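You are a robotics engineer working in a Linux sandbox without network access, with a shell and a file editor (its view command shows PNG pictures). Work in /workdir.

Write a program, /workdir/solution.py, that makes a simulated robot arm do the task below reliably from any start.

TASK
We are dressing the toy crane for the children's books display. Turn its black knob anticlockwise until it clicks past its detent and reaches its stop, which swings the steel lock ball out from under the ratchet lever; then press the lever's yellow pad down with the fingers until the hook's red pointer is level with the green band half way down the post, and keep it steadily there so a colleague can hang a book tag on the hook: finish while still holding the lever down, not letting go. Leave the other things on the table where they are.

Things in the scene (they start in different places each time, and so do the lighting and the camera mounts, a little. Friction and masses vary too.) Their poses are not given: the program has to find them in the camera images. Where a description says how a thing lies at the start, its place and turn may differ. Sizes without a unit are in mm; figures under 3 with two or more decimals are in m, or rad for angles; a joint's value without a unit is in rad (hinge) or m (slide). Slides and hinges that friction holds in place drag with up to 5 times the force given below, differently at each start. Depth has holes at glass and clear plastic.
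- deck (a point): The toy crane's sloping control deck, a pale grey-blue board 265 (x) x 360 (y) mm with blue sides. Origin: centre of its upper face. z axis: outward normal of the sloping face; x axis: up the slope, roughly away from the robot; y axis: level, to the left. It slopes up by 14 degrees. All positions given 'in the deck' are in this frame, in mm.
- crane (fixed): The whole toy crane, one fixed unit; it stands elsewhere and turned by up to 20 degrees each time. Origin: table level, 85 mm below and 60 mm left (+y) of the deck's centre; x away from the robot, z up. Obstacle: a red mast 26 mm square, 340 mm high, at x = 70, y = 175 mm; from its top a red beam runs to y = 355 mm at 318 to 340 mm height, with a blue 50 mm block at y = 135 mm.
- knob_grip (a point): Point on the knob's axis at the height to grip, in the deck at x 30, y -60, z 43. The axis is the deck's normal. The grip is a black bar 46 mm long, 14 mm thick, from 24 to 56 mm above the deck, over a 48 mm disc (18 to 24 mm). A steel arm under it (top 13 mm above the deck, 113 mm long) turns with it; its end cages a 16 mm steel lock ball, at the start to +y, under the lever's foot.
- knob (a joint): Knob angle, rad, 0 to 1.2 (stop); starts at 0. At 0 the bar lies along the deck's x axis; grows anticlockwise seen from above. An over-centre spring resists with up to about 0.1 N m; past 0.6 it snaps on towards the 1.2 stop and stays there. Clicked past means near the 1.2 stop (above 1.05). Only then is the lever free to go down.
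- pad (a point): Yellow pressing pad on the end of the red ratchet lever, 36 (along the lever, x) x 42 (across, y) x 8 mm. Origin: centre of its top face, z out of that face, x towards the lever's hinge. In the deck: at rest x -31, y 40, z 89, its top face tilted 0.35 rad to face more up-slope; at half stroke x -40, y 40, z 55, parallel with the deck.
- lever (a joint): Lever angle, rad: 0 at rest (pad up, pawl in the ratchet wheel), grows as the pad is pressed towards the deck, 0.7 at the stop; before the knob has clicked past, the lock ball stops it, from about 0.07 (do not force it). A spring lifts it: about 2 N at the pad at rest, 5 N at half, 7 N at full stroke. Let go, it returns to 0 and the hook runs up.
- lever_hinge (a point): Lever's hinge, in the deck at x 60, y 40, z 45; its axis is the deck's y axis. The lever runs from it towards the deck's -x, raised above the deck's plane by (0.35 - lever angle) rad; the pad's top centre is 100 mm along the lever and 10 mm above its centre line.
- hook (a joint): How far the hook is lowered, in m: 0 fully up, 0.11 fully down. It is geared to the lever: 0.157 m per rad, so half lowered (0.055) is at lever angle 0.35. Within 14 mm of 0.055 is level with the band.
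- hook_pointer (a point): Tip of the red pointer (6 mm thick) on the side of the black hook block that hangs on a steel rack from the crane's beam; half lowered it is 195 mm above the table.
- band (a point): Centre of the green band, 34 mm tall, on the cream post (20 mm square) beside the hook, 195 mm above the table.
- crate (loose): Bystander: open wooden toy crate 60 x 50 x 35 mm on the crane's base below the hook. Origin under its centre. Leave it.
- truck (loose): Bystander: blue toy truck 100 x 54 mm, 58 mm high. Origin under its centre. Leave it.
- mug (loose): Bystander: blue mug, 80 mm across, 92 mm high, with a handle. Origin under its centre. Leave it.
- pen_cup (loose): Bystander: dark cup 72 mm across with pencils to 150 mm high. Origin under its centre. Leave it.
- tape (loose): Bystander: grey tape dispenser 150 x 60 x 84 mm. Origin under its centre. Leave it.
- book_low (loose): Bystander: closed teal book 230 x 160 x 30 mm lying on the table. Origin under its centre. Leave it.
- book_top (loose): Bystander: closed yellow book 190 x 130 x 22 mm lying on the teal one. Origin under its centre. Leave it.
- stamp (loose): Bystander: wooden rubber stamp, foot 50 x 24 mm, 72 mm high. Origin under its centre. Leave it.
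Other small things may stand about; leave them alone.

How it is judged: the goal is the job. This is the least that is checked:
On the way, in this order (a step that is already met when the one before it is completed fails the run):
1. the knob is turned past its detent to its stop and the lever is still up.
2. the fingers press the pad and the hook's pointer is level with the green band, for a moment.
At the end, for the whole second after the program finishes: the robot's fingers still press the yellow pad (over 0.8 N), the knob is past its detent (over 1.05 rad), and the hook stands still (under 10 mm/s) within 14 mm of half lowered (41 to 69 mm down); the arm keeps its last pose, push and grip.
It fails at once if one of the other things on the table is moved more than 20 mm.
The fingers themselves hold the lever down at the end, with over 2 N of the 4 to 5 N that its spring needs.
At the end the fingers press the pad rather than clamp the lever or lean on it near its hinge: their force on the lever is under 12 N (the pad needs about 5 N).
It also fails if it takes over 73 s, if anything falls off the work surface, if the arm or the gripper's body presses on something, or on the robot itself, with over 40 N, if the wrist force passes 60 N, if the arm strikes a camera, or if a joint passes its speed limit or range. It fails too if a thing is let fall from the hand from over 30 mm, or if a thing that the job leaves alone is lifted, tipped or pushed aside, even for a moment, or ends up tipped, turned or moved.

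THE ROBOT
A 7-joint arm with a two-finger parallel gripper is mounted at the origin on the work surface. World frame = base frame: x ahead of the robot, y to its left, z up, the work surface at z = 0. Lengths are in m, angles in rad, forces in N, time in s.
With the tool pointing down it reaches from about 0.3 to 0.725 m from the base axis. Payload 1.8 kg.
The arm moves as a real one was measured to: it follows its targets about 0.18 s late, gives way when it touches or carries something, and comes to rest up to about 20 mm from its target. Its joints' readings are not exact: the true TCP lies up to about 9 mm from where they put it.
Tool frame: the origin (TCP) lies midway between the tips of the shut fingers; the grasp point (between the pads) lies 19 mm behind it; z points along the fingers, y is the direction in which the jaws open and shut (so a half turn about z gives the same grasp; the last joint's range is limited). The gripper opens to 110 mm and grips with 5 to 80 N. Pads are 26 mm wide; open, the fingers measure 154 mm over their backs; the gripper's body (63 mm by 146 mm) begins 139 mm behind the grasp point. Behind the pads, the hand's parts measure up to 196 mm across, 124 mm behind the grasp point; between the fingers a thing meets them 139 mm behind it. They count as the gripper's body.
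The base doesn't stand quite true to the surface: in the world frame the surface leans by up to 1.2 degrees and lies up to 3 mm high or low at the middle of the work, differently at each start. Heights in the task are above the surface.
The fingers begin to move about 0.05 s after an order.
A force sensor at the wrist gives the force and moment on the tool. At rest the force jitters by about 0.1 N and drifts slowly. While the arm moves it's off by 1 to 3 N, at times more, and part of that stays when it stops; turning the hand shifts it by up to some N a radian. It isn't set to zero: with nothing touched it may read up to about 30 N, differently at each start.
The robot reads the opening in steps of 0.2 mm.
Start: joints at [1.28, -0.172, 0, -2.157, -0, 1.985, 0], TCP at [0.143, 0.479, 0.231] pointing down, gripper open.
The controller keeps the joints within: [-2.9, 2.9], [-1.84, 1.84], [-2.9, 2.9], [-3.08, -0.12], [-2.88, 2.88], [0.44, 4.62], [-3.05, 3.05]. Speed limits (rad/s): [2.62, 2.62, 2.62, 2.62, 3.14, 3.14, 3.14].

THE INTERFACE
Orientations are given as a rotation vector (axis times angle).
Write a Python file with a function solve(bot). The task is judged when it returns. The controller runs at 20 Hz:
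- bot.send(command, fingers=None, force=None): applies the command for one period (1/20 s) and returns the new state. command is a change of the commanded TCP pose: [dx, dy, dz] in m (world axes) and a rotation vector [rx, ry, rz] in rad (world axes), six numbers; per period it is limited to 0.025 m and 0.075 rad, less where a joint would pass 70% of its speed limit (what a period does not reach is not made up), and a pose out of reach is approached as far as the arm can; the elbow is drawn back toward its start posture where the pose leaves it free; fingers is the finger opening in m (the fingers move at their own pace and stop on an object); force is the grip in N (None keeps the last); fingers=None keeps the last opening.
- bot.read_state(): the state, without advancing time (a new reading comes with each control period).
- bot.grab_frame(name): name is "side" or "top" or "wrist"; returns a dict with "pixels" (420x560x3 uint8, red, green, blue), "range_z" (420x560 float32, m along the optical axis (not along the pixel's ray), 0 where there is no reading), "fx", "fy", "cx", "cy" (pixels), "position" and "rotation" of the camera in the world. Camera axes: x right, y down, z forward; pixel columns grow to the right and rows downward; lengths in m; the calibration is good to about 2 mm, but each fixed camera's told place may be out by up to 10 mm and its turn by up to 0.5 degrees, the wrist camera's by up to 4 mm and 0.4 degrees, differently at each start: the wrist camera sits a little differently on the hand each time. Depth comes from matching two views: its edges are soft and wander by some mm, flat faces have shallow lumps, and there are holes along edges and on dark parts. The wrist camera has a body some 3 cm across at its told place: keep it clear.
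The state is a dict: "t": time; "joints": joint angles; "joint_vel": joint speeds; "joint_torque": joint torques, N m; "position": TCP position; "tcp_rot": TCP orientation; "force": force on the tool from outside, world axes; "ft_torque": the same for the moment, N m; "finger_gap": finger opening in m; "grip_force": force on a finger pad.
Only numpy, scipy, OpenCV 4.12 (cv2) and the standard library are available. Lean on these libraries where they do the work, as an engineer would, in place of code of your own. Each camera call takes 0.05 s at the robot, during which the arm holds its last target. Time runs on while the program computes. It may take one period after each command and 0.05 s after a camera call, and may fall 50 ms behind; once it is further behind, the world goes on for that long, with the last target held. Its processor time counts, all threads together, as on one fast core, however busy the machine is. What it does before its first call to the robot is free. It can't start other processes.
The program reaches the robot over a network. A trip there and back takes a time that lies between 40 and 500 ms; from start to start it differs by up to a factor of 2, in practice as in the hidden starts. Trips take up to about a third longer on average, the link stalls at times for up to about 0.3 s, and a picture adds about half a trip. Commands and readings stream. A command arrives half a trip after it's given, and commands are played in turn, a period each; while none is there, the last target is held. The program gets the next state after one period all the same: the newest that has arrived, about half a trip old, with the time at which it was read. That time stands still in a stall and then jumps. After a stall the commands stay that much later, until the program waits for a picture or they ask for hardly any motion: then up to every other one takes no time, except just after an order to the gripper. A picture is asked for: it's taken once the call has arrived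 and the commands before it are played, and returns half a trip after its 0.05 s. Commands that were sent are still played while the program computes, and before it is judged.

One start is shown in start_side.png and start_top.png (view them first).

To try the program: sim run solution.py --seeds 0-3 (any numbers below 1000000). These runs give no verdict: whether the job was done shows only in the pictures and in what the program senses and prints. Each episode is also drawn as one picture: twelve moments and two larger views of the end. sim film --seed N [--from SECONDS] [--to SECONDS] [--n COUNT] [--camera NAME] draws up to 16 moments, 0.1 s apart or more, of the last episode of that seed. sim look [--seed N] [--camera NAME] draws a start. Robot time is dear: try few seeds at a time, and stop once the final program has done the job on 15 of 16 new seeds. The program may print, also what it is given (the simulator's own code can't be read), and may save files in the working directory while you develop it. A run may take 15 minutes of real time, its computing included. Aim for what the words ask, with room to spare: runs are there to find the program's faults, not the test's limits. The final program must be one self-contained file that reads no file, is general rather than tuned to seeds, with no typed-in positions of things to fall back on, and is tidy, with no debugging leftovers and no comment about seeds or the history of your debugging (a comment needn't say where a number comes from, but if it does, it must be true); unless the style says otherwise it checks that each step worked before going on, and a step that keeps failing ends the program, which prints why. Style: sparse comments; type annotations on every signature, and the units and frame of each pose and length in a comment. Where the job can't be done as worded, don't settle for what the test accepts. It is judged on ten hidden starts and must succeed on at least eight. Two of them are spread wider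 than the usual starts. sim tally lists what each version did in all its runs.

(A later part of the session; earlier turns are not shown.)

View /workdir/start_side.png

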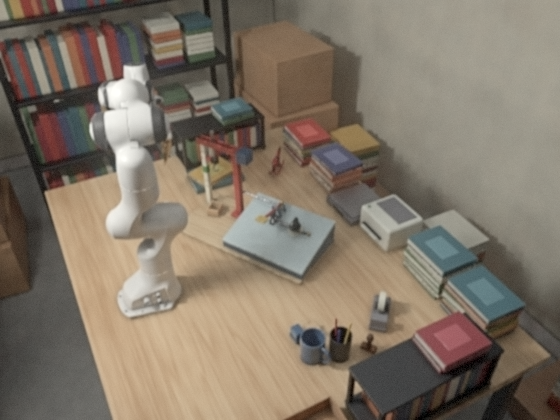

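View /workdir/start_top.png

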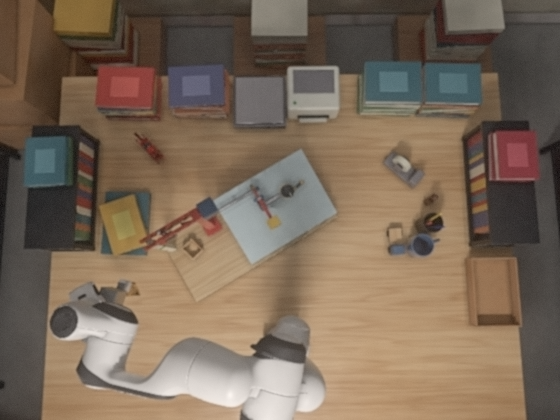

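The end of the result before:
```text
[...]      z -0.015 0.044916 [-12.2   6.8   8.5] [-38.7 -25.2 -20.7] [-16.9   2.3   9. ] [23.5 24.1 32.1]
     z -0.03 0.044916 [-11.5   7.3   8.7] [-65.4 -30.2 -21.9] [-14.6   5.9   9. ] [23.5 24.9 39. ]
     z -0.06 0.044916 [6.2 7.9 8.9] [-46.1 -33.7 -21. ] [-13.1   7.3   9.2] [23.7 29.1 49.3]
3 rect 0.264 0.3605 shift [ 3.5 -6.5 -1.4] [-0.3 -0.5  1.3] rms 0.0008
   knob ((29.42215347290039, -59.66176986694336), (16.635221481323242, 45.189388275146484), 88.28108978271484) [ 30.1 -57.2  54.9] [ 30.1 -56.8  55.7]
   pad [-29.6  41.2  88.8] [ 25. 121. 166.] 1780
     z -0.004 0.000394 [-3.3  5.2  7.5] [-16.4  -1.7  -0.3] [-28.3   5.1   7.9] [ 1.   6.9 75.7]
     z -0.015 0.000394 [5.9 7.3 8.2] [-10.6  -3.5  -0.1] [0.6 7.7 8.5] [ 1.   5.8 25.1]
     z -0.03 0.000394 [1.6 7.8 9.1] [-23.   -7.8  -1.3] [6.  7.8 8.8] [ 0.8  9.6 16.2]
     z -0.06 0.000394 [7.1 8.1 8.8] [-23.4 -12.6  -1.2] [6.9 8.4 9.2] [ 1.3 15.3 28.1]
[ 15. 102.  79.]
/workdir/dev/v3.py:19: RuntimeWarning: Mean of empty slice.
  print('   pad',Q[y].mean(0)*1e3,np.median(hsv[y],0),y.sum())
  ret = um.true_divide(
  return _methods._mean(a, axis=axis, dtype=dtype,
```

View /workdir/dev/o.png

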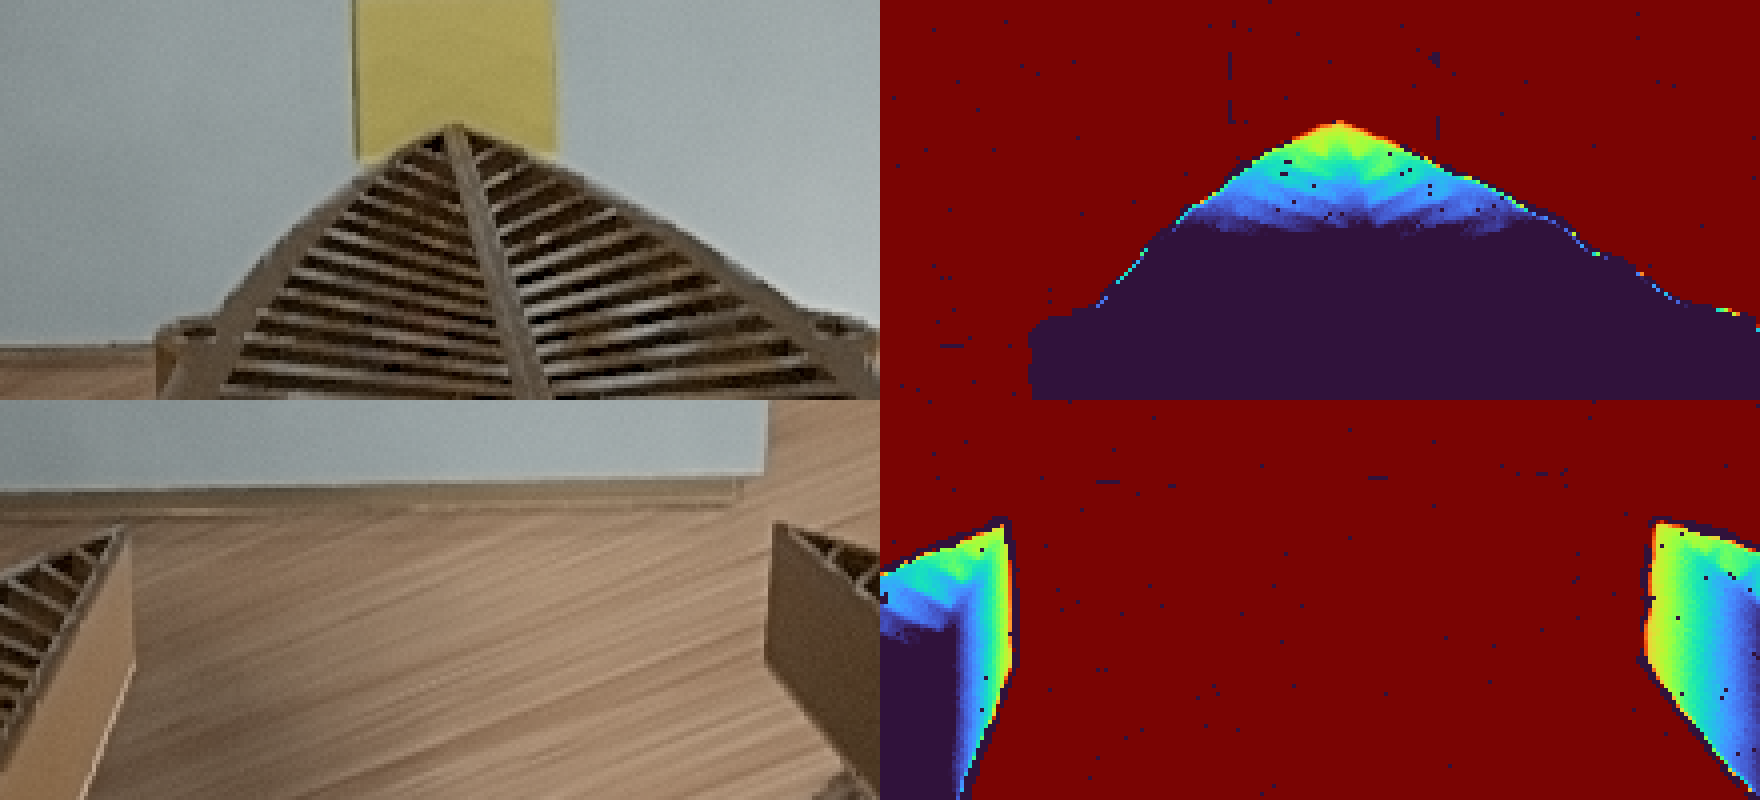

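```bash
cd /workdir; cat > solution.py <<'E'
"""Unlock the toy crane with its knob, then hold its lever at half stroke.

Lengths are in m, angles in rad, forces in N and times in s. Frames:
  world: the robot's base frame.
  deck:  centre of the sloping board; x up the slope, y to the left, z its normal.
  tool:  origin between the fingertips; z along the fingers, y along the jaws.
"""
from dataclasses import dataclass
from typing import Any

import cv2
import numpy as np
from scipy import ndimage
from scipy.spatial.transform import Rotation

Array = np.ndarray
Frame = dict[str, Any]

PERIOD = 0.05  # s
ATTEMPTS = 3

# The crane's own geometry: m and rad, deck frame.
DECK_SIZE = np.array([0.265, 0.360])
DECK_SLOPE = np.radians(14.0)
KNOB_AXIS = np.array([0.030, -0.060])
BAR_TOP = 0.056
BAR_THICKNESS = 0.014
KNOB_STOP = 1.2
HINGE = np.array([0.060, 0.040, 0.045])
PAD_REACH = 0.100  # along the lever from its hinge
PAD_RISE = 0.010  # above the lever's centre line
HALF_STROKE = 0.35  # lever parallel with the deck, pointer level with the band
HOOK_PER_RAD = 0.157  # m of hook travel per rad of lever

# Fingertip positions: m, deck frame.
SURVEY_AT = np.array([-0.060, -0.020, 0.260])
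KNOB_VIEW_AT = np.array([-0.005, -0.060, 0.125])
PAD_VIEW_AT = np.array([-0.045, 0.040, 0.130])
GRIP_HEIGHT = 0.034

TRANSIT_HEIGHT = 0.41  # m, world z of the fingertips; the crane is 0.34 high
KNOB_OPENING = 0.055  # m
GRIP_FORCE = 20.0  # N
LEVER_TOLERANCE = 0.025  # rad, 4 mm at the hook
FACING_DECK = Rotation.from_rotvec([np.pi, 0.0, 0.0])  # tool in deck frame, camera up-slope


class StepFailed(Exception):
    """A step did not work; the message says why."""


@dataclass(frozen=True)
class Pose:
    """A frame's origin (m) and orientation in the world frame."""

    position: Array
    rotation: Rotation

    def to_world(self, points: Array) -> Array:
        return points @ self.rotation.as_matrix().T + self.position

    def to_local(self, points: Array) -> Array:
        return (points - self.position) @ self.rotation.as_matrix()

    def axis(self, index: int) -> Array:
        return self.rotation.as_matrix()[:, index]


# ---------------------------------------------------------------- perception


def point_cloud(frame: Frame) -> Array:
    """One point per pixel (m, world frame), NaN where there is no depth."""
    z = np.where(frame["range_z"] > 0, frame["range_z"], np.nan)
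    row, col = np.indices(z.shape)
    points = np.dstack([(col - frame["cx"]) / frame["fx"] * z, (row - frame["cy"]) / frame["fy"] * z, z])
    return Pose(frame["position"], Rotation.from_rotvec(frame["rotation"])).to_world(points)


def largest_patch(mask: Array, what: str) -> Array:
    """The mask's largest connected region, without specks and thin threads."""
    bridged = ndimage.binary_opening(ndimage.binary_closing(mask))
    labels, _ = ndimage.label(bridged)
    sizes = np.bincount(labels[mask & bridged], minlength=1)
    if sizes.max() < 80:
        raise StepFailed(f"cannot see the {what}")
    return mask & (labels == sizes.argmax())


def fit_plane(points: Array) -> tuple[Array, Array]:
    """A point (m) and the upward normal of the dominant plane, world frame."""
    if len(points) < 200:
        raise StepFailed("cannot see the deck's face")
    points = points[:: len(points) // 4000 + 1]
    inliers = points
    for _ in range(5):
        centre = inliers.mean(axis=0)
        normal = np.linalg.eigh(np.cov(inliers.T))[1][:, 0]
        distance = np.abs((points - centre) @ normal)
        inliers = points[distance < 3.0 * np.median(distance)]
    return centre, normal * np.sign(normal[2])


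def laid_on_plane(pose: Pose, centre: Array, normal: Array) -> Pose:
    """The pose shifted and tilted as little as possible to lie on a plane (m, world frame)."""
    tilt, _ = Rotation.align_vectors([normal], [pose.axis(2)])
    return Pose(pose.position + normal * ((centre - pose.position) @ normal), tilt * pose.rotation)


def fit_deck(cloud: Array, seed: Array, thickness: float) -> Pose:
    """The deck's pose from the outline of the plane through the seed pixels; thickness in m."""
    face = seed
    for _ in range(2):
        centre, normal = fit_plane(cloud[face])
        face = largest_patch(np.abs((cloud - centre) @ normal) < thickness, "deck")
    left = np.cross(normal, [0.0, 0.0, 1.0])
    left /= np.linalg.norm(left)
    plane = Pose(centre, Rotation.from_matrix(np.column_stack([np.cross(left, normal), left, normal])))
    middle, _, degrees = cv2.minAreaRect(plane.to_local(cloud[face])[:, :2].astype(np.float32))
    yaw = Rotation.from_euler("z", (degrees + 45) % 90 - 45, degrees=True)
    deck = Pose(plane.to_world(np.array([*middle, 0.0])), plane.rotation * yaw)
    size = np.ptp(deck.to_local(cloud[face])[:, :2], axis=0)
    if np.abs(size - DECK_SIZE).max() > 4 * thickness:
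        raise StepFailed(f"the sloping face measures {size.round(3)} m, which is not the deck's size")
    return deck


def find_deck(frame: Frame) -> Pose:
    """The deck's rough pose in a fixed camera: the largest low face sloping towards the robot."""
    cloud = point_cloud(frame)
    valid = np.isfinite(cloud[..., 2])
    weight = np.maximum(cv2.blur(valid.astype(float), (9, 9)), 1e-6)
    smooth = cv2.blur(np.nan_to_num(cloud), (9, 9)) / weight[..., None]
    normals = np.cross(cv2.Sobel(smooth, -1, 0, 1, ksize=7), cv2.Sobel(smooth, -1, 1, 0, ksize=7))
    normals /= np.linalg.norm(normals, axis=2, keepdims=True) + 1e-12
    sloping = normals @ [-np.sin(DECK_SLOPE), 0.0, np.cos(DECK_SLOPE)] > np.cos(np.radians(10.0))
    at_height = np.abs(cloud[..., 2] - 0.085) < 0.055
    in_reach = np.linalg.norm(cloud[..., :2], axis=2) < 0.9
    return fit_deck(cloud, largest_patch(sloping & at_height & in_reach, "deck"), 0.008)


def near_face(cloud: Array, deck: Pose) -> Array:
    """Mask of the points that lie near the deck's face."""
    return (np.abs(deck.to_local(cloud)) < [*(0.4 * DECK_SIZE), 0.025]).all(axis=2)


def find_fingertips(cloud: Array, tool: Pose, gap: float) -> Array:
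    """Where the wrist camera sees the middle of the open jaws (m, tool frame); gap in m."""
    points = tool.to_local(cloud).reshape(-1, 3)
    points = points[(np.abs(points - [0.0, 0.0, -0.030]) < [0.022, 0.070, 0.018]).all(axis=1)]
    middles = []
    for side in (-1.0, 1.0):
        finger = points[np.abs(points[:, 1] - side * gap / 2) < 0.008]
        if len(finger) < 100:
            raise StepFailed("cannot see the fingers")
        face_y = np.median(finger[np.abs(finger[:, 0] + 0.002) < 0.005, 1])
        face = finger[np.abs(finger[:, 1] - face_y) < 0.001]
        middles.append([np.percentile(face[:, 0], [1, 99]).mean(), face_y, 0.0])
    return np.mean(middles, axis=0)


@dataclass(frozen=True)
class View:
    """A wrist picture: its points (m, deck frame), their colours and the deck's pose."""

    deck: Pose
    points: Array
    pixels: Array

    @staticmethod
    def of(frame: Frame, deck: Pose) -> "View":
        cloud = point_cloud(frame)
        deck = laid_on_plane(deck, *fit_plane(cloud[near_face(cloud, deck)]))
        return View(deck, deck.to_local(cloud), frame["pixels"])

    def knob(self) -> tuple[Array, float]:
        """The bar's centre (m, deck x and y) and the knob's angle (rad)."""
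        around_axis = np.linalg.norm(self.points[..., :2] - KNOB_AXIS, axis=2) < 0.038
        top = largest_patch(around_axis & (np.abs(self.points[..., 2] - BAR_TOP) < 0.004), "knob")
        outline = self.points[top][:, :2]
        centre, size, _ = cv2.minAreaRect(outline.astype(np.float32))
        if not (0.038 < max(size) < 0.054 and min(size) < 0.022):
            raise StepFailed(f"the knob's top measures {np.round(size, 3)} m, which is not the bar's size")
        along = np.linalg.eigh(np.cov(outline.T))[1][:, 1]
        return np.array(centre), float((np.arctan2(along[1], along[0]) + 1.0) % np.pi - 1.0)

    def pad(self) -> Array:
        """The visible points of the pad's top (m, deck frame)."""
        from_hinge = self.points - HINGE
        on_arc = np.abs(np.hypot(from_hinge[..., 0], from_hinge[..., 2]) - PAD_REACH) < 0.028
        in_sweep = on_arc & (np.abs(from_hinge[..., 1]) < 0.035) & (self.points[..., 2] > 0.015)
        yellow = cv2.inRange(cv2.cvtColor(self.pixels, cv2.COLOR_RGB2HSV), (21, 70, 50), (40, 255, 255)) > 0
        return self.points[largest_patch(yellow & in_sweep, "pad")]

    def lever_angle(self) -> float:
        """The lever's angle (rad), from where the pad's top lies about the hinge."""
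        x, _, z = (self.pad() - HINGE).T
        raised = np.arctan2(z, -x) - np.arcsin(PAD_RISE / np.hypot(x, z))
        return float(HALF_STROKE - np.median(raised))


def pad_centre(angle: float) -> Array:
    """The centre of the pad's top (m, deck frame) at a lever angle (rad)."""
    return HINGE + Rotation.from_euler("y", HALF_STROKE - angle).apply([-PAD_REACH, 0.0, PAD_RISE])


# -------------------------------------------------------------------- motion


class Arm:
    """Streams smooth moves and trims away the arm's standing error."""

    def __init__(self, bot: Any) -> None:
        self.bot = bot
        self.state = bot.read_state()
        self.goal = self.tool  # where the TCP is meant to be
        self.fingertips = np.zeros(3)  # m, tool frame, as the wrist camera sees them
        self.force_zero = self.state["force"]

    @property
    def tool(self) -> Pose:
        return Pose(self.state["position"], Rotation.from_rotvec(self.state["tcp_rot"]))

    @property
    def load(self) -> Array:
        """The contact force on the tool (N, world frame)."""
        return self.state["force"] - self.force_zero

    def tare(self) -> None:
        self.force_zero = self.state["force"]

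    def over(self, deck: Pose, point: Array, yaw: float = 0.0) -> Pose:
        """The TCP pose with the fingertips at a point (m, deck frame), turned by yaw (rad)."""
        rotation = deck.rotation * Rotation.from_euler("z", yaw) * FACING_DECK
        return Pose(deck.to_world(point) - rotation.apply(self.fingertips), rotation)

    def shift(self, travel: Array, turn: Array, seconds: float, max_force: float) -> None:
        """Moves the target by travel (m) and turn (rad), world frame; backs off above max_force (N)."""
        twist = np.concatenate([travel, turn])
        progress = (1 - np.cos(np.linspace(0.0, np.pi, int(np.ceil(seconds / PERIOD)) + 1))) / 2
        for before, after in zip(progress, progress[1:]):
            self.state = self.bot.send(twist * (after - before))
            force = np.linalg.norm(self.load)
            if force > max_force:
                self.shift(-before * travel, -before * turn, max(seconds / 2, 0.3), np.inf)
                raise StepFailed(f"the hand met {force:.0f} N of resistance")

    def glide(self, goal: Pose, speed: float = 0.12, spin: float = 0.6, max_force: float = 20.0) -> None:
        """Moves to the goal at a mean speed (m/s) and spin (rad/s), at most."""
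        travel = goal.position - self.goal.position
        turn = (goal.rotation * self.goal.rotation.inv()).as_rotvec()
        seconds = max(np.linalg.norm(travel) / speed, np.linalg.norm(turn) / spin, 0.3)
        self.shift(travel, turn, seconds, max_force)
        self.goal = goal

    def pause(self, seconds: float) -> None:
        for _ in range(round(seconds / PERIOD)):
            self.state = self.bot.send(np.zeros(6))

    def rest(self) -> None:
        """Waits until the late readings show the arm and the fingers standing still."""
        self.pause(0.45)
        for _ in range(15):
            before = self.state
            self.pause(0.2)
            moved = np.linalg.norm(self.state["position"] - before["position"])
            moved += abs(self.state["finger_gap"] - before["finger_gap"])
            if self.state["t"] - before["t"] > 0.14 and moved < 0.0006:
                return

    def reach(self, goal: Pose, tolerance: float = 0.002, speed: float = 0.12, max_force: float = 20.0) -> None:
        """Moves to the goal, then corrects until within the tolerance (m)."""
        self.glide(goal, speed, max_force=max_force)
        for corrections_left in range(4, -1, -1):
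            self.rest()
            travel = goal.position - self.tool.position
            turn = (goal.rotation * self.tool.rotation.inv()).as_rotvec()
            error = max(np.linalg.norm(travel), 0.1 * np.linalg.norm(turn))
            if error < tolerance or error > 0.04 or not corrections_left:
                break
            self.shift(travel, turn, 0.3, max_force)
        if error > tolerance + 0.004:
            raise StepFailed(f"the arm stopped {error * 1000:.0f} mm from its goal")

    def set_fingers(self, opening: float) -> None:
        """Orders a finger opening (m) without waiting for it."""
        self.state = self.bot.send(np.zeros(6), fingers=opening, force=GRIP_FORCE)

    def look(self, deck: Pose) -> View:
        return View.of(self.bot.grab_frame("wrist"), deck)


# ---------------------------------------------------------------------- task


def survey(arm: Arm) -> Pose:
    """Finds the deck from above, goes there over the crane and measures it with the wrist camera."""
    rough = find_deck(arm.bot.grab_frame("top"))
    viewpoint = arm.over(rough, SURVEY_AT)
    for pose in (arm.goal, viewpoint):
        arm.glide(Pose(np.array([*pose.position[:2], TRANSIT_HEIGHT]), pose.rotation), speed=0.2)
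    arm.reach(viewpoint, tolerance=0.02)
    cloud = point_cloud(arm.bot.grab_frame("wrist"))
    arm.fingertips = find_fingertips(cloud, arm.tool, arm.state["finger_gap"])
    return fit_deck(cloud, near_face(cloud, rough), 0.004)


def twist_knob(arm: Arm, deck: Pose, centre: Array, angle: float) -> None:
    """Grips the bar at centre (m, deck x and y), turns it from angle (rad) to the stop and lets go."""
    above = np.array([*centre, BAR_TOP + 0.018])
    grip = np.array([*centre, GRIP_HEIGHT])
    arm.reach(arm.over(deck, above, angle))
    arm.tare()
    try:
        arm.reach(arm.over(deck, grip, angle), speed=0.04, max_force=10.0)
        arm.set_fingers(0.0)
        arm.rest()
        if abs(arm.state["finger_gap"] - BAR_THICKNESS) > 0.007:
            raise StepFailed(f"the fingers closed to {arm.state['finger_gap'] * 1000:.0f} mm, not on the bar")
        arm.glide(arm.over(deck, grip, KNOB_STOP), spin=0.45, max_force=25.0)
        arm.rest()
    finally:
        arm.set_fingers(KNOB_OPENING)
        arm.rest()
        arm.glide(Pose(arm.goal.position + 0.06 * deck.axis(2), arm.goal.rotation), speed=0.08, max_force=np.inf)


def unlock(arm: Arm, deck: Pose) -> None:
    """Turns the knob unless it is at its stop, and sees that it stays there."""
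    arm.set_fingers(KNOB_OPENING)
    for turned in (False, True):
        arm.reach(arm.over(deck, KNOB_VIEW_AT), tolerance=0.015)
        view = arm.look(deck)
        centre, angle = view.knob()
        if angle > KNOB_STOP - 0.1:
            print(f"knob at {angle:.2f} rad")
            return
        if not turned:
            twist_knob(arm, view.deck, centre, angle)
    raise StepFailed(f"the knob is at {angle:.2f} rad, short of its stop")


def press(arm: Arm, deck: Pose) -> None:
    """Presses the pad to half stroke with the shut fingers and keeps it there."""
    arm.reach(arm.over(deck, PAD_VIEW_AT * [1, 0, 0] + KNOB_VIEW_AT * [0, 1, 1]), tolerance=0.02) if False else None
    arm.set_fingers(0.0)
    arm.reach(arm.over(deck, PAD_VIEW_AT), tolerance=0.015)
    view = arm.look(deck)
    deck = view.deck
    offset = (view.pad().mean(axis=0) - pad_centre(0.0)) * [0.0, 1.0, 0.0]
    arm.reach(arm.over(deck, pad_centre(0.0) + offset + [0.0, 0.0, 0.018]))
    arm.tare()
    for angle in np.linspace(0.0, HALF_STROKE, 3):
        arm.glide(arm.over(deck, pad_centre(angle) + offset), speed=0.025, max_force=11.0)
    for _ in range(8):
        arm.rest()
        angle = arm.look(deck).lever_angle()
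        if abs(angle - HALF_STROKE) < LEVER_TOLERANCE:
            arm.pause(1.0)
            angle = arm.look(deck).lever_angle()
            if abs(angle - HALF_STROKE) < LEVER_TOLERANCE:
                break
        sink = np.clip(PAD_REACH * (HALF_STROKE - angle), -0.01, 0.01)
        arm.glide(Pose(arm.goal.position - sink * deck.axis(2), arm.goal.rotation), speed=0.02, max_force=11.0)
    else:
        raise StepFailed(f"the lever will not settle at half stroke: it is at {angle:.2f} rad")
    push = arm.load @ deck.axis(2)
    if not 2.0 < push < 11.0:
        raise StepFailed(f"the fingers press the pad with {push:.1f} N")
    print(f"holding the pad with {push:.1f} N, hook {angle * HOOK_PER_RAD * 1000:.0f} mm down")


def with_retries(name: str, step: Any, *args: Any) -> Any:
    for attempt in range(1, ATTEMPTS + 1):
        try:
            return step(*args)
        except StepFailed as reason:
            print(f"{name}, attempt {attempt}: {reason}")
    raise StepFailed(f"{name} kept failing")


def solve(bot: Any) -> None:
    cv2.setNumThreads(1)
    arm = Arm(bot)
    try:
        deck = with_retries("finding the deck", survey, arm)
        with_retries("turning the knob", unlock, arm, deck)
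        with_retries("pressing the pad", press, arm, deck)
    except StepFailed as reason:
        print(f"stopped: {reason}")
E
sed -i '/if False else None/d' solution.py
cat > dev/wrap.py <<'E'

import pickle as _pk
_solve=solve
class _Spy:
    def __init__(s,b): s.b=b; s.log=[]; s.fr=[]; s.ev=[]
    def read_state(s): return s.b.read_state()
    def send(s,c,**k):
        r=s.b.send(c,**k); s.log.append((np.array(c),k,r)); return r
    def grab_frame(s,n):
        f=s.b.grab_frame(n); s.fr.append((n,f,s.b.read_state())); return f
def _tr(o,n):
    g=getattr(o,n)
    def w(*a,**k):
        r=g(*a,**k); print('   ',round(_spy.b.read_state()['t'],1),n,r if not isinstance(r,Pose) else (r.position.round(4),r.rotation.as_euler('ZYX',degrees=True).round(1))); 
        if isinstance(r,Pose): _spy.deck=(r.position,r.rotation.as_rotvec())
        return r
    setattr(o,n,w)
_tr(View,'knob'); _tr(View,'lever_angle')
import types as _t
class _G:
    def __getattr__(s,n): return globals()[n]
    def __setattr__(s,n,v): globals()[n]=v
_tr(_G(),'fit_deck'); _tr(_G(),'find_fingertips')
def solve(bot):
    global _spy
    np.set_printoptions(precision=4,suppress=True)
    _spy=_Spy(bot); _solve(_spy)
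    _spy.grab_frame('side')
    tag=int(_spy.deck[0][0]*1e5); print('tag',tag)
    _pk.dump(dict(log=_spy.log,fr=_spy.fr,deck=_spy.deck),open(f'/workdir/dev/L{tag}.pkl','wb'))
E
cat solution.py dev/wrap.py > dev/r.py; sim run dev/r.py --seeds 0-1
```

```text
seed 0: stopped at 1.33 s: the program stopped with an error, or used up its computing time (1.33 s, 0.21 s of it while the program computed)
  peaks (forces smoothed over 0.04 s; joint_speed as a share of its limit): {'wrist_N': 0.04, 'joint_speed': 0.0}
  printed:
    Traceback (most recent call last):
      File "/workdir/dev/r.py", line 418, in solve
        tag=int(_spy.deck[0][0]*1e5); print('tag',tag)
                ^^^^^^^^^
    AttributeError: '_Spy' object has no attribute 'deck'
    finding the deck, attempt 1: the sloping face measures [0.253 1.468] m, which is not the deck's size
    finding the deck, attempt 2: the sloping face measures [0.242 1.462] m, which is not the deck's size
    finding the deck, attempt 3: the sloping face measures [0.27  1.484] m, which is not the deck's size
    stopped: finding the deck kept failing
seed 1: ran (35.44 s, 0.23 s of it while the program computed)
  peaks (forces smoothed over 0.04 s; joint_speed as a share of its limit): {'wrist_N': 7.03, 'joint_speed': 0.29}
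  printed:
    finding the deck, attempt 1: the sloping face measures [0.257 1.451] m, which is not the deck's size
        0.6 fit_deck (array([ 0.5003, -0.0729,  0.0789]), array([ 21.6, -13.3,   0.9]))
        6.8 find_fingertips [-0.0031 -0.0021  0.    ]
        6.8 fit_deck (array([ 0.512 , -0.1029,  0.0864]), array([ 21.7, -13. ,  -0.8]))
        9.4 knob (array([ 0.0309, -0.057 ]), 0.020801386665162624)
        22.9 knob (array([ 0.0301, -0.0569]), 1.2138432535599475)
    knob at 1.21 rad
        31.2 lever_angle 0.25773533371033536
        32.6 lever_angle 0.34104105064686496
        33.9 lever_angle 0.34013060444878596
    holding the pad with 4.8 N, hook 53 mm down
    tag 51201
seed 1 drawn, picture: /workdir/pics/film_8_1.png
2 run
```

```bash
cd /workdir; cat > dev/t2.py <<'E'
import sys,pickle; sys.path.insert(0,'.')
import solution as S, numpy as np, cv2
lp=S.largest_patch; ims=[]
def f(m,w):
    r=lp(m,w); ims.append((m*80+r*175).astype('u1')); return r
S.largest_patch=f
rows=[]
for i in range(4):
    ims.clear()
    try: print(S.find_deck(pickle.load(open(f'dev/g{i}.pkl','rb'))['top']).position)
    except Exception as e: print(e)
    rows.append(np.hstack(ims))
cv2.imwrite('dev/o.png',np.vstack(rows))
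E
python3 dev/t2.py
```

View /workdir/dev/o.png

View /workdir/pics/film_8_1.png

```text
the sloping face measures [0.257 1.451] m, which is not the deck's size
[ 0.57978523 -0.16770981  0.08448671]
[ 0.56294289 -0.00483796  0.09210046]
the sloping face measures [0.253 1.468] m, which is not the deck's size
```

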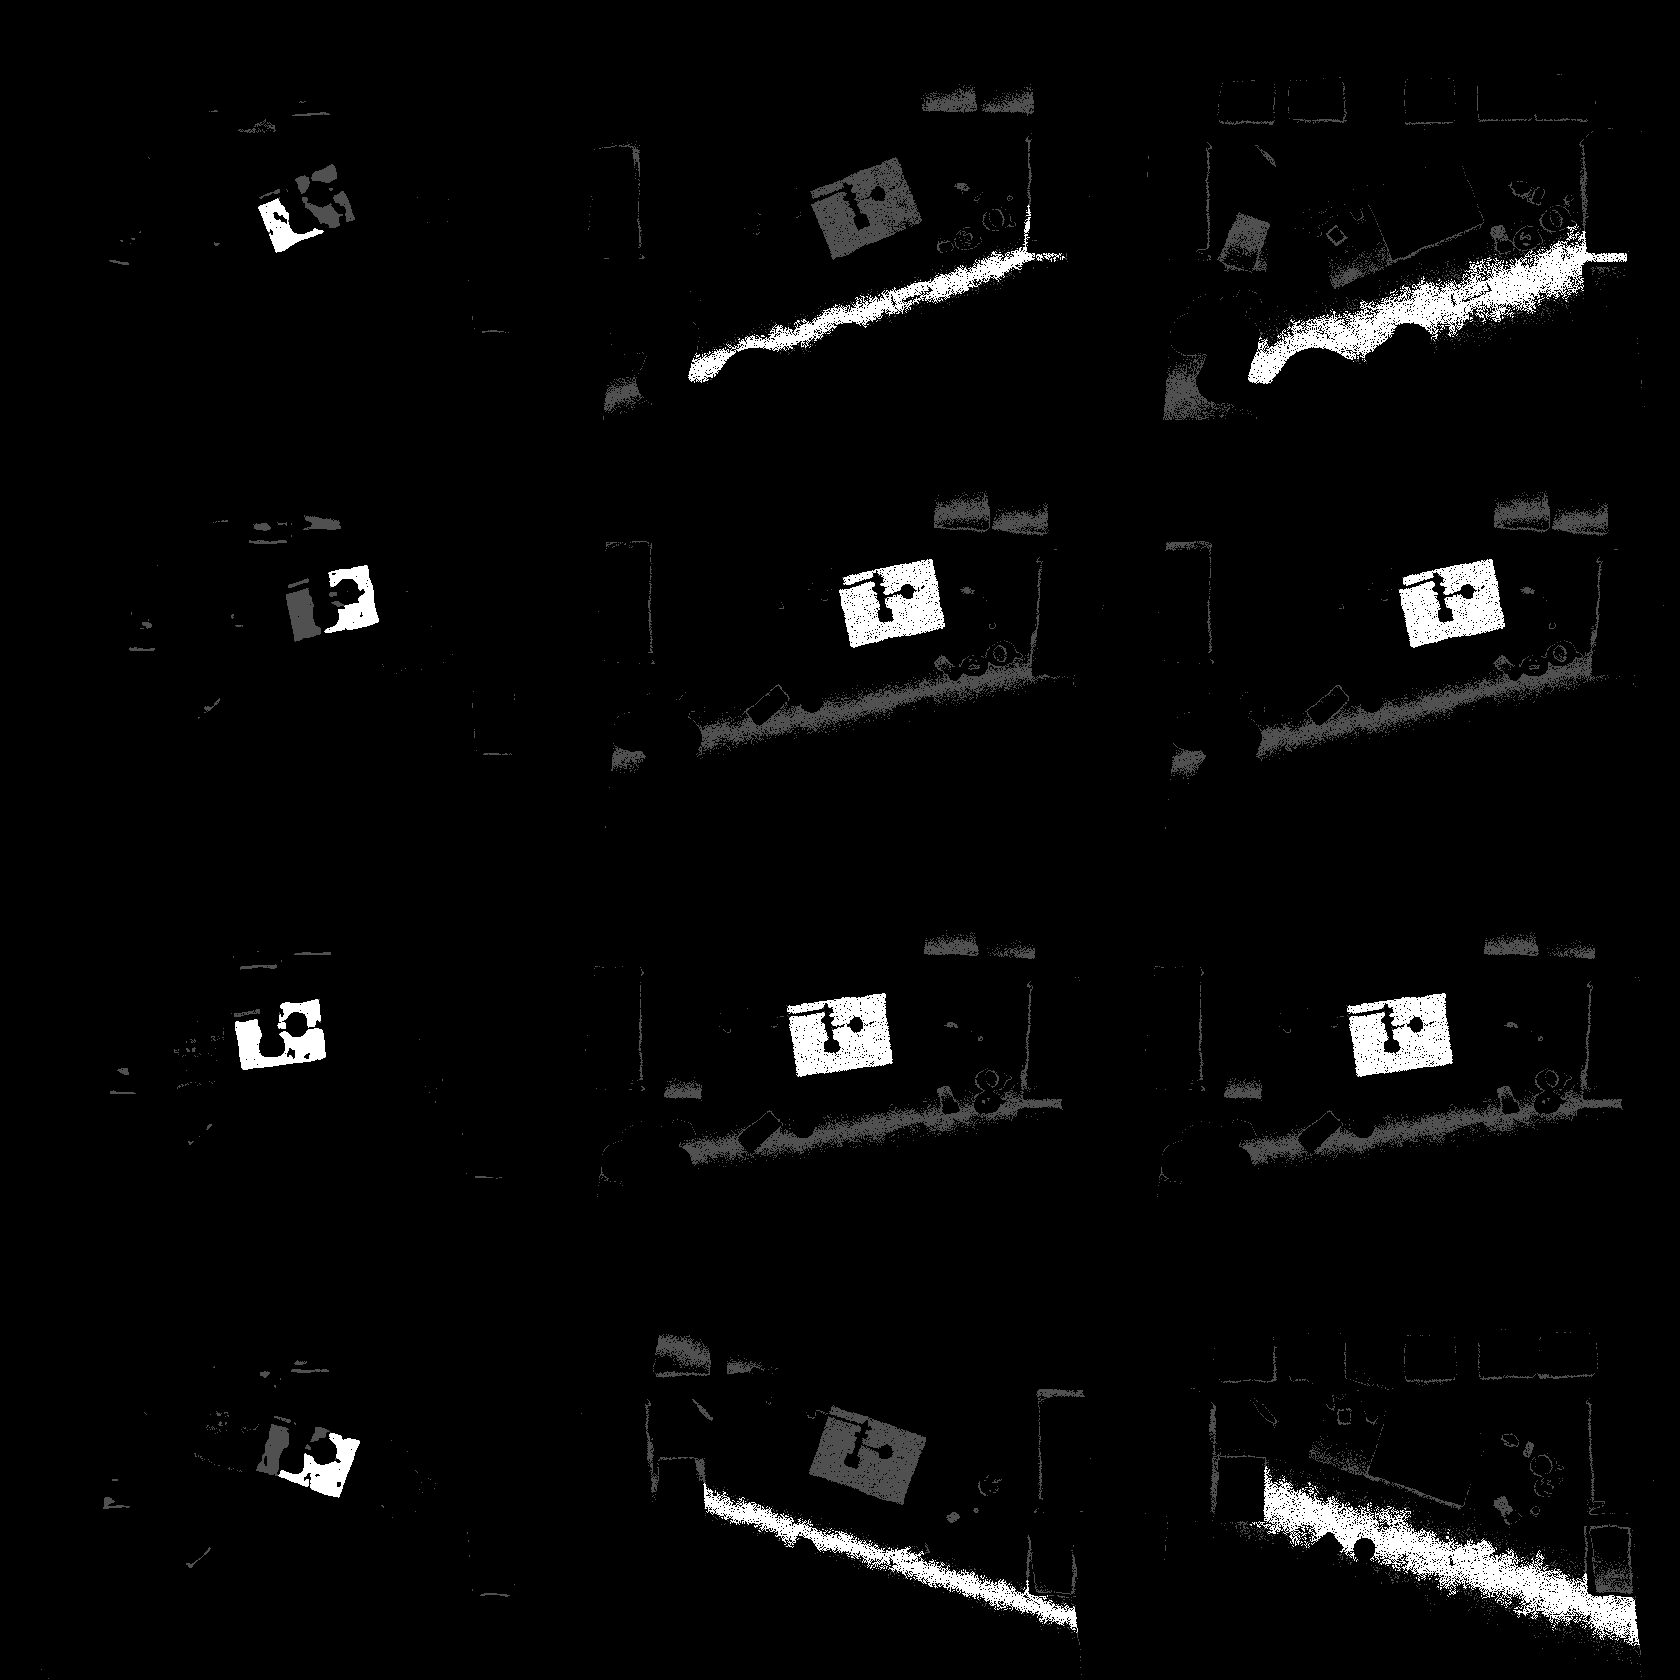

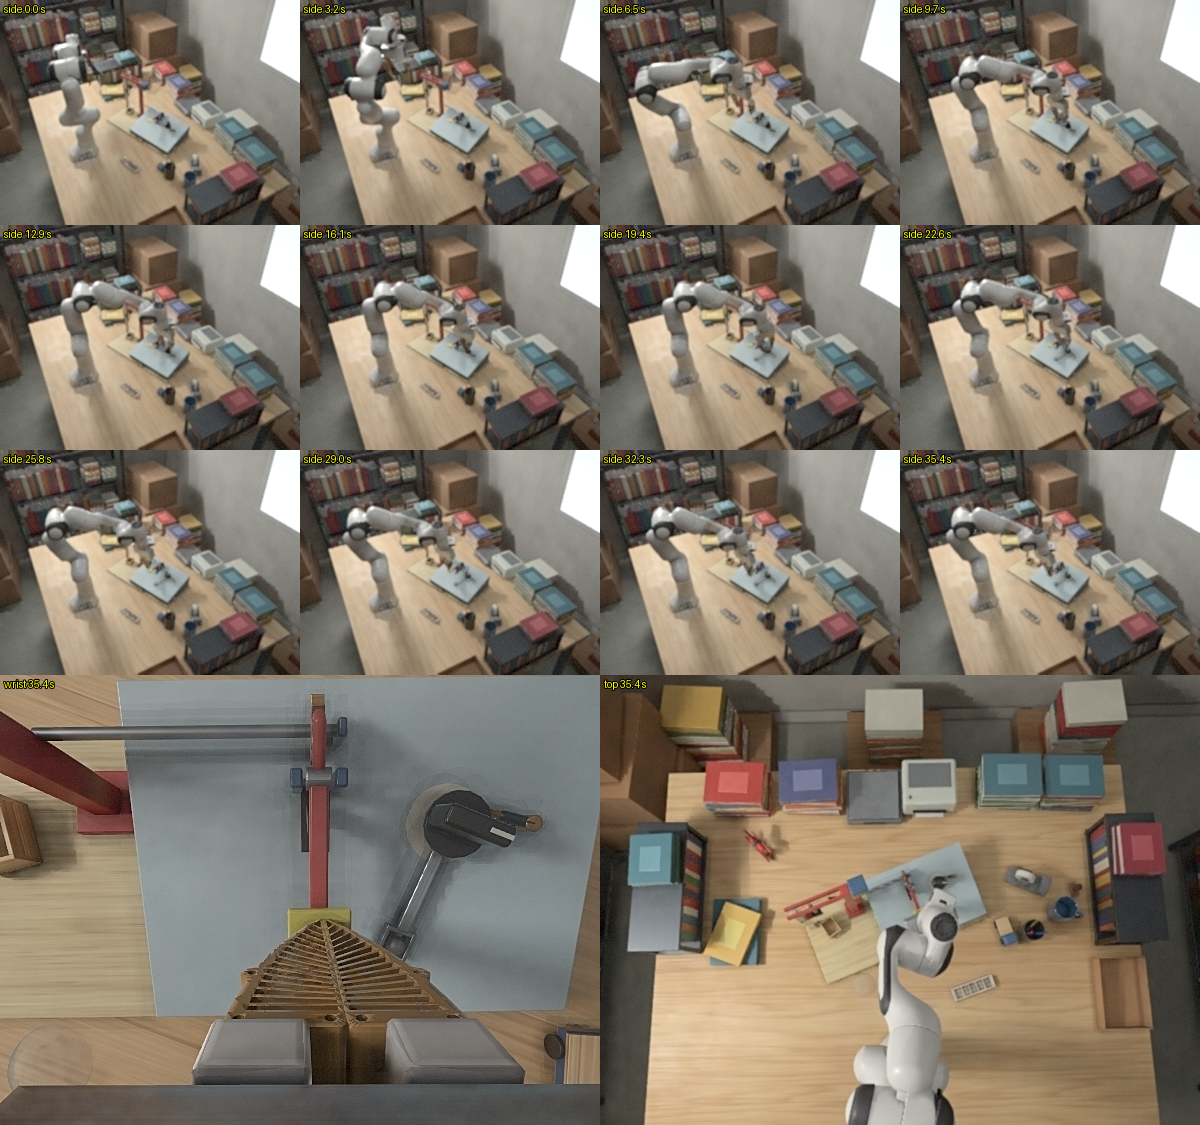

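```bash
cd /workdir; cat > dev/t3.py <<'E'
import sys,pickle; sys.path.insert(0,'.')
import solution as S, numpy as np, cv2
from scipy.spatial.transform import Rotation as R
np.set_printoptions(precision=1,suppress=True,linewidth=200)
d=pickle.load(open(sys.argv[1],'rb')); deck=S.Pose(d['deck'][0],R.from_rotvec(d['deck'][1]))
ims=[]
for n,f,s in d['fr']:
    if n!='wrist': continue
    v=S.View.of(f,deck); q=v.points-S.HINGE; r=np.hypot(q[...,0],q[...,2])
    m=(abs(q[...,1])<.015)&(r>.025)&(r<.075)&(q[...,0]<-.02)&(q[...,2]>-.015)
    y0=np.median(q[m][:,1]); m&=abs(q[...,1]-y0)<.003
    p=q[m]; k=np.polyfit(-p[:,0],p[:,2],1)
    print(round(s['t'],1),len(p),'y0',round(y0*1e3,1),'slope angle',round(.35-np.arctan(k[0]),3),'rise',round(k[1]*np.cos(np.arctan(k[0]))*1e3,1),'pad',round(v.lever_angle(),3),len(v.pad()),v.pad().mean(0)*1e3)
    ims.append(f['pixels'][...,::-1])
f=d['fr'][-1][1]; ims=ims[:5]+[cv2.resize(f['pixels'][110:230,140:300,::-1],(560,420),interpolation=cv2.INTER_CUBIC)]
cv2.imwrite('dev/o.png',np.vstack([np.hstack(ims[:3]),np.hstack(ims[3:6])]))
f0=d['log'][0][2]['force']
for c,k,s in d['log'][130::6]:
    print(round(s['t'],2),deck.to_local(s['position'])*1e3,round((deck.rotation.inv()*R.from_rotvec(s['tcp_rot'])*S.FACING_DECK).as_rotvec()[2],3),deck.rotation.inv().apply(s['force']-f0),round(s['ft_torque']@deck.axis(2),2),round(s['finger_gap']*1e3,1),round(s['grip_force']))
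E
python3 dev/t3.py dev/L51201.pkl
```

View /workdir/dev/o.png

```text
6.8 205 y0 -0.6 slope angle 0.004 rise 5.3 pad -0.0 1024 [-32.1  39.9  88.6]
9.4 470 y0 1.1 slope angle 0.033 rise 5.0 pad 0.0 1883 [-29.8  43.4  88.3]
22.9 482 y0 0.7 slope angle 0.02 rise 4.2 pad 0.001 1488 [-28.   45.8  88.2]
25.0 405 y0 4.2 slope angle 0.002 rise 5.8 pad -0.007 1816 [-27.2  45.1  89.3]
31.2 658 y0 6.2 slope angle 0.262 rise 5.4 pad 0.257 964 [-23.7  47.1  63.5]
32.6 660 y0 6.4 slope angle 0.34 rise 5.1 pad 0.341 981 [-24.5  47.3  56.3]
33.9 672 y0 6.4 slope angle 0.345 rise 5.3 pad 0.34 983 [-24.4  47.2  56.5]
7.47 [-61.3   1.3 245.6] -0.01 [-2.9  0.3  1.5] -0.15 55.0 0
7.74 [-46.4 -13.4 215.5] -0.009 [-3.3  0.1  1.9] -0.15 55.0 0
8.06 [-27.5 -34.  166.9] -0.008 [-3.1  2.2  0. ] -0.17 55.0 0
8.35 [-15.  -49.6 131.5] -0.008 [-3.1  0.7 -0.2] -0.16 55.0 0
8.66 [ -9.9 -56.9 120.5] -0.009 [-3.   0.7 -0. ] -0.18 55.0 0
8.96 [ -8.9 -58.3 122.1] -0.009 [-3.1  0.8  0.2] -0.17 55.0 0
9.49 [ -8.5 -58.5 122.7] -0.009 [-2.9  0.8  0.2] -0.18 55.0 0
9.82 [ -2.5 -56.2 117.2] -0.005 [-2.8  0.5  1.5] -0.17 55.0 0
10.12 [ 18.6 -52.6  83.5] 0.01 [-2.1  0.3  0.3] -0.18 55.0 0
10.43 [ 25.3 -54.6  67.7] 0.015 [-2.7  0.4  0.2] -0.15 55.0 0
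10.72 [ 27.2 -56.6  69.7] 0.014 [-2.8  0.6  0.2] -0.16 55.0 0
11.0 [ 27.3 -56.6  69.7] 0.013 [-2.8  0.5  0.1] -0.19 55.0 0
11.3 [ 27.5 -56.5  69.8] 0.013 [-2.9  0.8 -0. ] -0.18 55.0 0
11.6 [ 32.7 -57.8  72.8] 0.019 [-2.9  0.7  0.3] -0.18 55.0 0
11.92 [ 33.4 -58.1  73.3] 0.02 [-3.   0.6  0.1] -0.16 55.0 0
12.21 [ 33.4 -58.1  73.3] 0.02 [-2.9  0.5  0.1] -0.18 55.0 0
12.49 [ 35.  -58.1  72. ] 0.02 [-3.1  0.7  1. ] -0.18 55.0 0
12.82 [ 37.5 -59.3  54.9] 0.021 [-2.5  0.4  0.3] -0.18 55.0 0
13.11 [ 37.3 -59.7  38.5] 0.021 [-2.5  1.   0.2] -0.17 55.0 0
13.42 [ 37.  -59.9  35.8] 0.021 [-2.8  0.5  0.3] -0.18 55.0 0
13.71 [ 36.9 -60.   35.8] 0.021 [-2.7  0.5  0.4] -0.17 55.0 0
14.01 [ 37.2 -60.5  35.5] 0.021 [-2.6  0.3  0.4] -0.18 55.0 0
14.31 [ 35.3 -59.8  32.8] 0.021 [-2.7  0.6  0.2] -0.17 55.0 0
14.6 [ 35.3 -59.9  32.8] 0.021 [-2.7  0.6  0.2] -0.17 55.0 0
14.92 [ 35.3 -57.7  32.7] 0.019 [-3.6  2.4  1.5] -0.23 12.4 20
15.21 [ 35.3 -57.7  32.6] 0.018 [-3.7  1.7  1.9] -0.2 12.4 20
15.51 [ 35.3 -57.7  32.7] 0.019 [-3.6  1.7  1.9] -0.21 12.4 20
15.82 [ 35.3 -57.7  32.7] 0.049 [-3.7  1.8  1.4] -0.27 12.4 20
16.12 [ 35.4 -57.7  32.7] 0.148 [-4.   1.7  2. ] -0.27 12.4 20
16.42 [ 35.4 -57.7  32.6] 0.304 [-3.8  2.4  3.2] -0.25 12.4 20
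16.72 [ 35.4 -57.6  32.6] 0.499 [-3.8  2.8  4.1] -0.18 12.4 20
17.02 [ 35.4 -57.6  32.6] 0.708 [-3.2  2.6  4.4] -0.09 12.4 20
17.31 [ 35.3 -57.5  32.6] 0.899 [-2.3  1.9  3.6] -0.03 12.4 20
17.61 [ 35.3 -57.5  32.5] 1.059 [-2.   2.3  4.5] 0.01 12.4 20
17.93 [ 35.2 -57.4  32.5] 1.159 [-1.1  2.   4.3] 0.02 12.4 20
18.22 [ 35.2 -57.4  32.5] 1.196 [-1.2  1.7  4.6] 0.02 12.4 20
18.52 [ 35.2 -57.4  32.5] 1.199 [-1.3  1.7  4.5] 0.01 12.4 20
18.82 [ 35.2 -57.3  32.4] 1.199 [0.4 0.1 0.1] -0.04 43.3 0
19.12 [ 35.5 -56.9  32.4] 1.2 [0.2 0.2 0.1] -0.04 55.0 0
19.4 [ 35.4 -57.   32.4] 1.2 [0.4 0.1 0.2] -0.05 55.0 0
19.72 [ 35.7 -57.9  33.8] 1.199 [-0.1  0.3 -0.3] -0.04 55.0 0
20.02 [ 40.  -57.7  62.7] 1.198 [ 0.   0.4 -0.2] -0.03 55.0 0
20.32 [ 42.8 -56.3  89.5] 1.201 [0.2 0.4 0.5] -0.03 55.0 0
20.62 [ 40.9 -58.1  90.4] 1.142 [-0.4 -0.4  0.1] -0.03 55.0 0
20.92 [ 37.6 -61.7  92.6] 0.969 [-0.9 -0.4 -0.3] -0.06 55.0 0
21.21 [ 31.5 -65.1 100. ] 0.726 [-1.4  0.3 -0.4] -0.11 55.0 0
21.52 [ 23.1 -66.6 108.2] 0.449 [-2.1  0.4 -0.4] -0.14 55.0 0
21.79 [ 16.7 -67.4 114.5] 0.232 [-2.   0.4  0.3] -0.15 55.0 0
22.12 [ 11.6 -68.2 119.3] 0.067 [-2.4  0.7 -0.3] -0.18 55.0 0
22.42 [ 10.3 -68.  120.3] 0.025 [-2.7  0.5  0.1] -0.17 55.0 0
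22.99 [  9.8 -68.2 120.2] 0.022 [-2.6  0.6  0.2] -0.18 55.0 0
23.29 [  9.6 -68.  120.1] 0.022 [-2.4  0.3  0.4] -0.19 6.7 0
23.58 [  0.5 -50.9 118.8] 0.018 [-3.6 -0.2  0.5] -0.18 0.4 0
23.89 [-16.2   1.8 122.5] 0.02 [-2.5  0.8  0. ] -0.17 0.4 0
24.19 [-31.1  31.9 128.1] 0.021 [-3.1  1.   1. ] -0.16 0.4 0
24.48 [-34.   33.4 128.7] 0.021 [-2.8  0.4 -0. ] -0.17 0.4 0
25.02 [-34.4  33.5 128.8] 0.02 [-2.6  0.5  0.2] -0.17 0.4 0
25.32 [-34.2  35.1 127.9] 0.02 [-2.8  0.   1. ] -0.18 0.4 0
25.63 [-28.   44.1 111. ] 0.022 [-2.6  0.3 -0.2] -0.17 0.4 0
25.93 [-28.3  44.5 106.5] 0.021 [-2.5  0.6  0.3] -0.17 0.4 0
26.23 [-27.8  44.9 106.6] 0.02 [-2.7  0.3  0.1] -0.15 0.4 0
26.52 [-28.4  44.2 106.6] 0.014 [-3.   0.3  0.1] -0.18 0.4 0
26.8 [-29.4  43.3 106.5] -0.0 [-2.9  0.5  0.5] -0.18 0.4 0
27.13 [-29.2  43.6 106.4] -0.001 [-2.7  0.4  0.3] -0.17 0.4 0
27.43 [-29.1  43.6 106.4] -0.0 [-2.7  0.5  0.2] -0.17 0.4 0
27.73 [-28.4  43.3 107. ] 0.0 [-2.9  0.5  0.1] -0.19 0.4 0
28.02 [-27.9  43.1 107.4] 0.0 [-2.7  0.6  0.1] -0.18 0.4 0
28.32 [-28.   43.1 107.4] 0.0 [-2.7  0.5  0.2] -0.18 0.4 0
28.62 [-27.2  43.  107.2] 0.0 [-3.   0.4  0.3] -0.17 0.4 0
28.93 [-24.8  41.6 100. ] 0.001 [-3.   0.7  0.6] -0.17 0.4 0
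29.22 [-24.6  41.   92.7] 0.001 [-3.   0.9  0.8] -0.18 0.4 0
29.52 [-25.2  40.7  90.2] -0.0 [-3.   1.3  2.7] -0.16 0.4 1
29.83 [-28.5  41.   82.2] -0.003 [-2.9  1.3  2.8] -0.19 0.4 1
30.12 [-29.5  41.   78.9] -0.004 [-3.1  1.7  3.6] -0.18 0.4 1
30.42 [-31.8  41.2  70.3] -0.004 [-2.8  1.8  3.4] -0.18 0.4 2
30.73 [-33.1  41.4  64.1] -0.005 [-3.2  2.   3.8] -0.18 0.4 2
31.29 [-33.1  41.4  64. ] -0.005 [-3.2  1.8  3.9] -0.19 0.4 2
31.57 [-33.1  41.4  63.9] -0.005 [-3.5  1.9  4.2] -0.18 0.4 2
31.88 [-33.8  41.4  58.3] -0.004 [-3.8  1.9  4.6] -0.18 0.4 2
32.18 [-34.1  41.5  55.5] -0.004 [-3.7  2.1  4.9] -0.18 0.4 2
32.75 [-34.1  41.5  55.5] -0.005 [-3.9  2.   4.9] -0.18 0.4 2
33.04 [-34.1  41.5  55.5] -0.005 [-3.9  2.   4.7] -0.19 0.4 2
33.33 [-34.1  41.5  55.5] -0.005 [-3.9  2.1  4.9] -0.18 0.4 2
```

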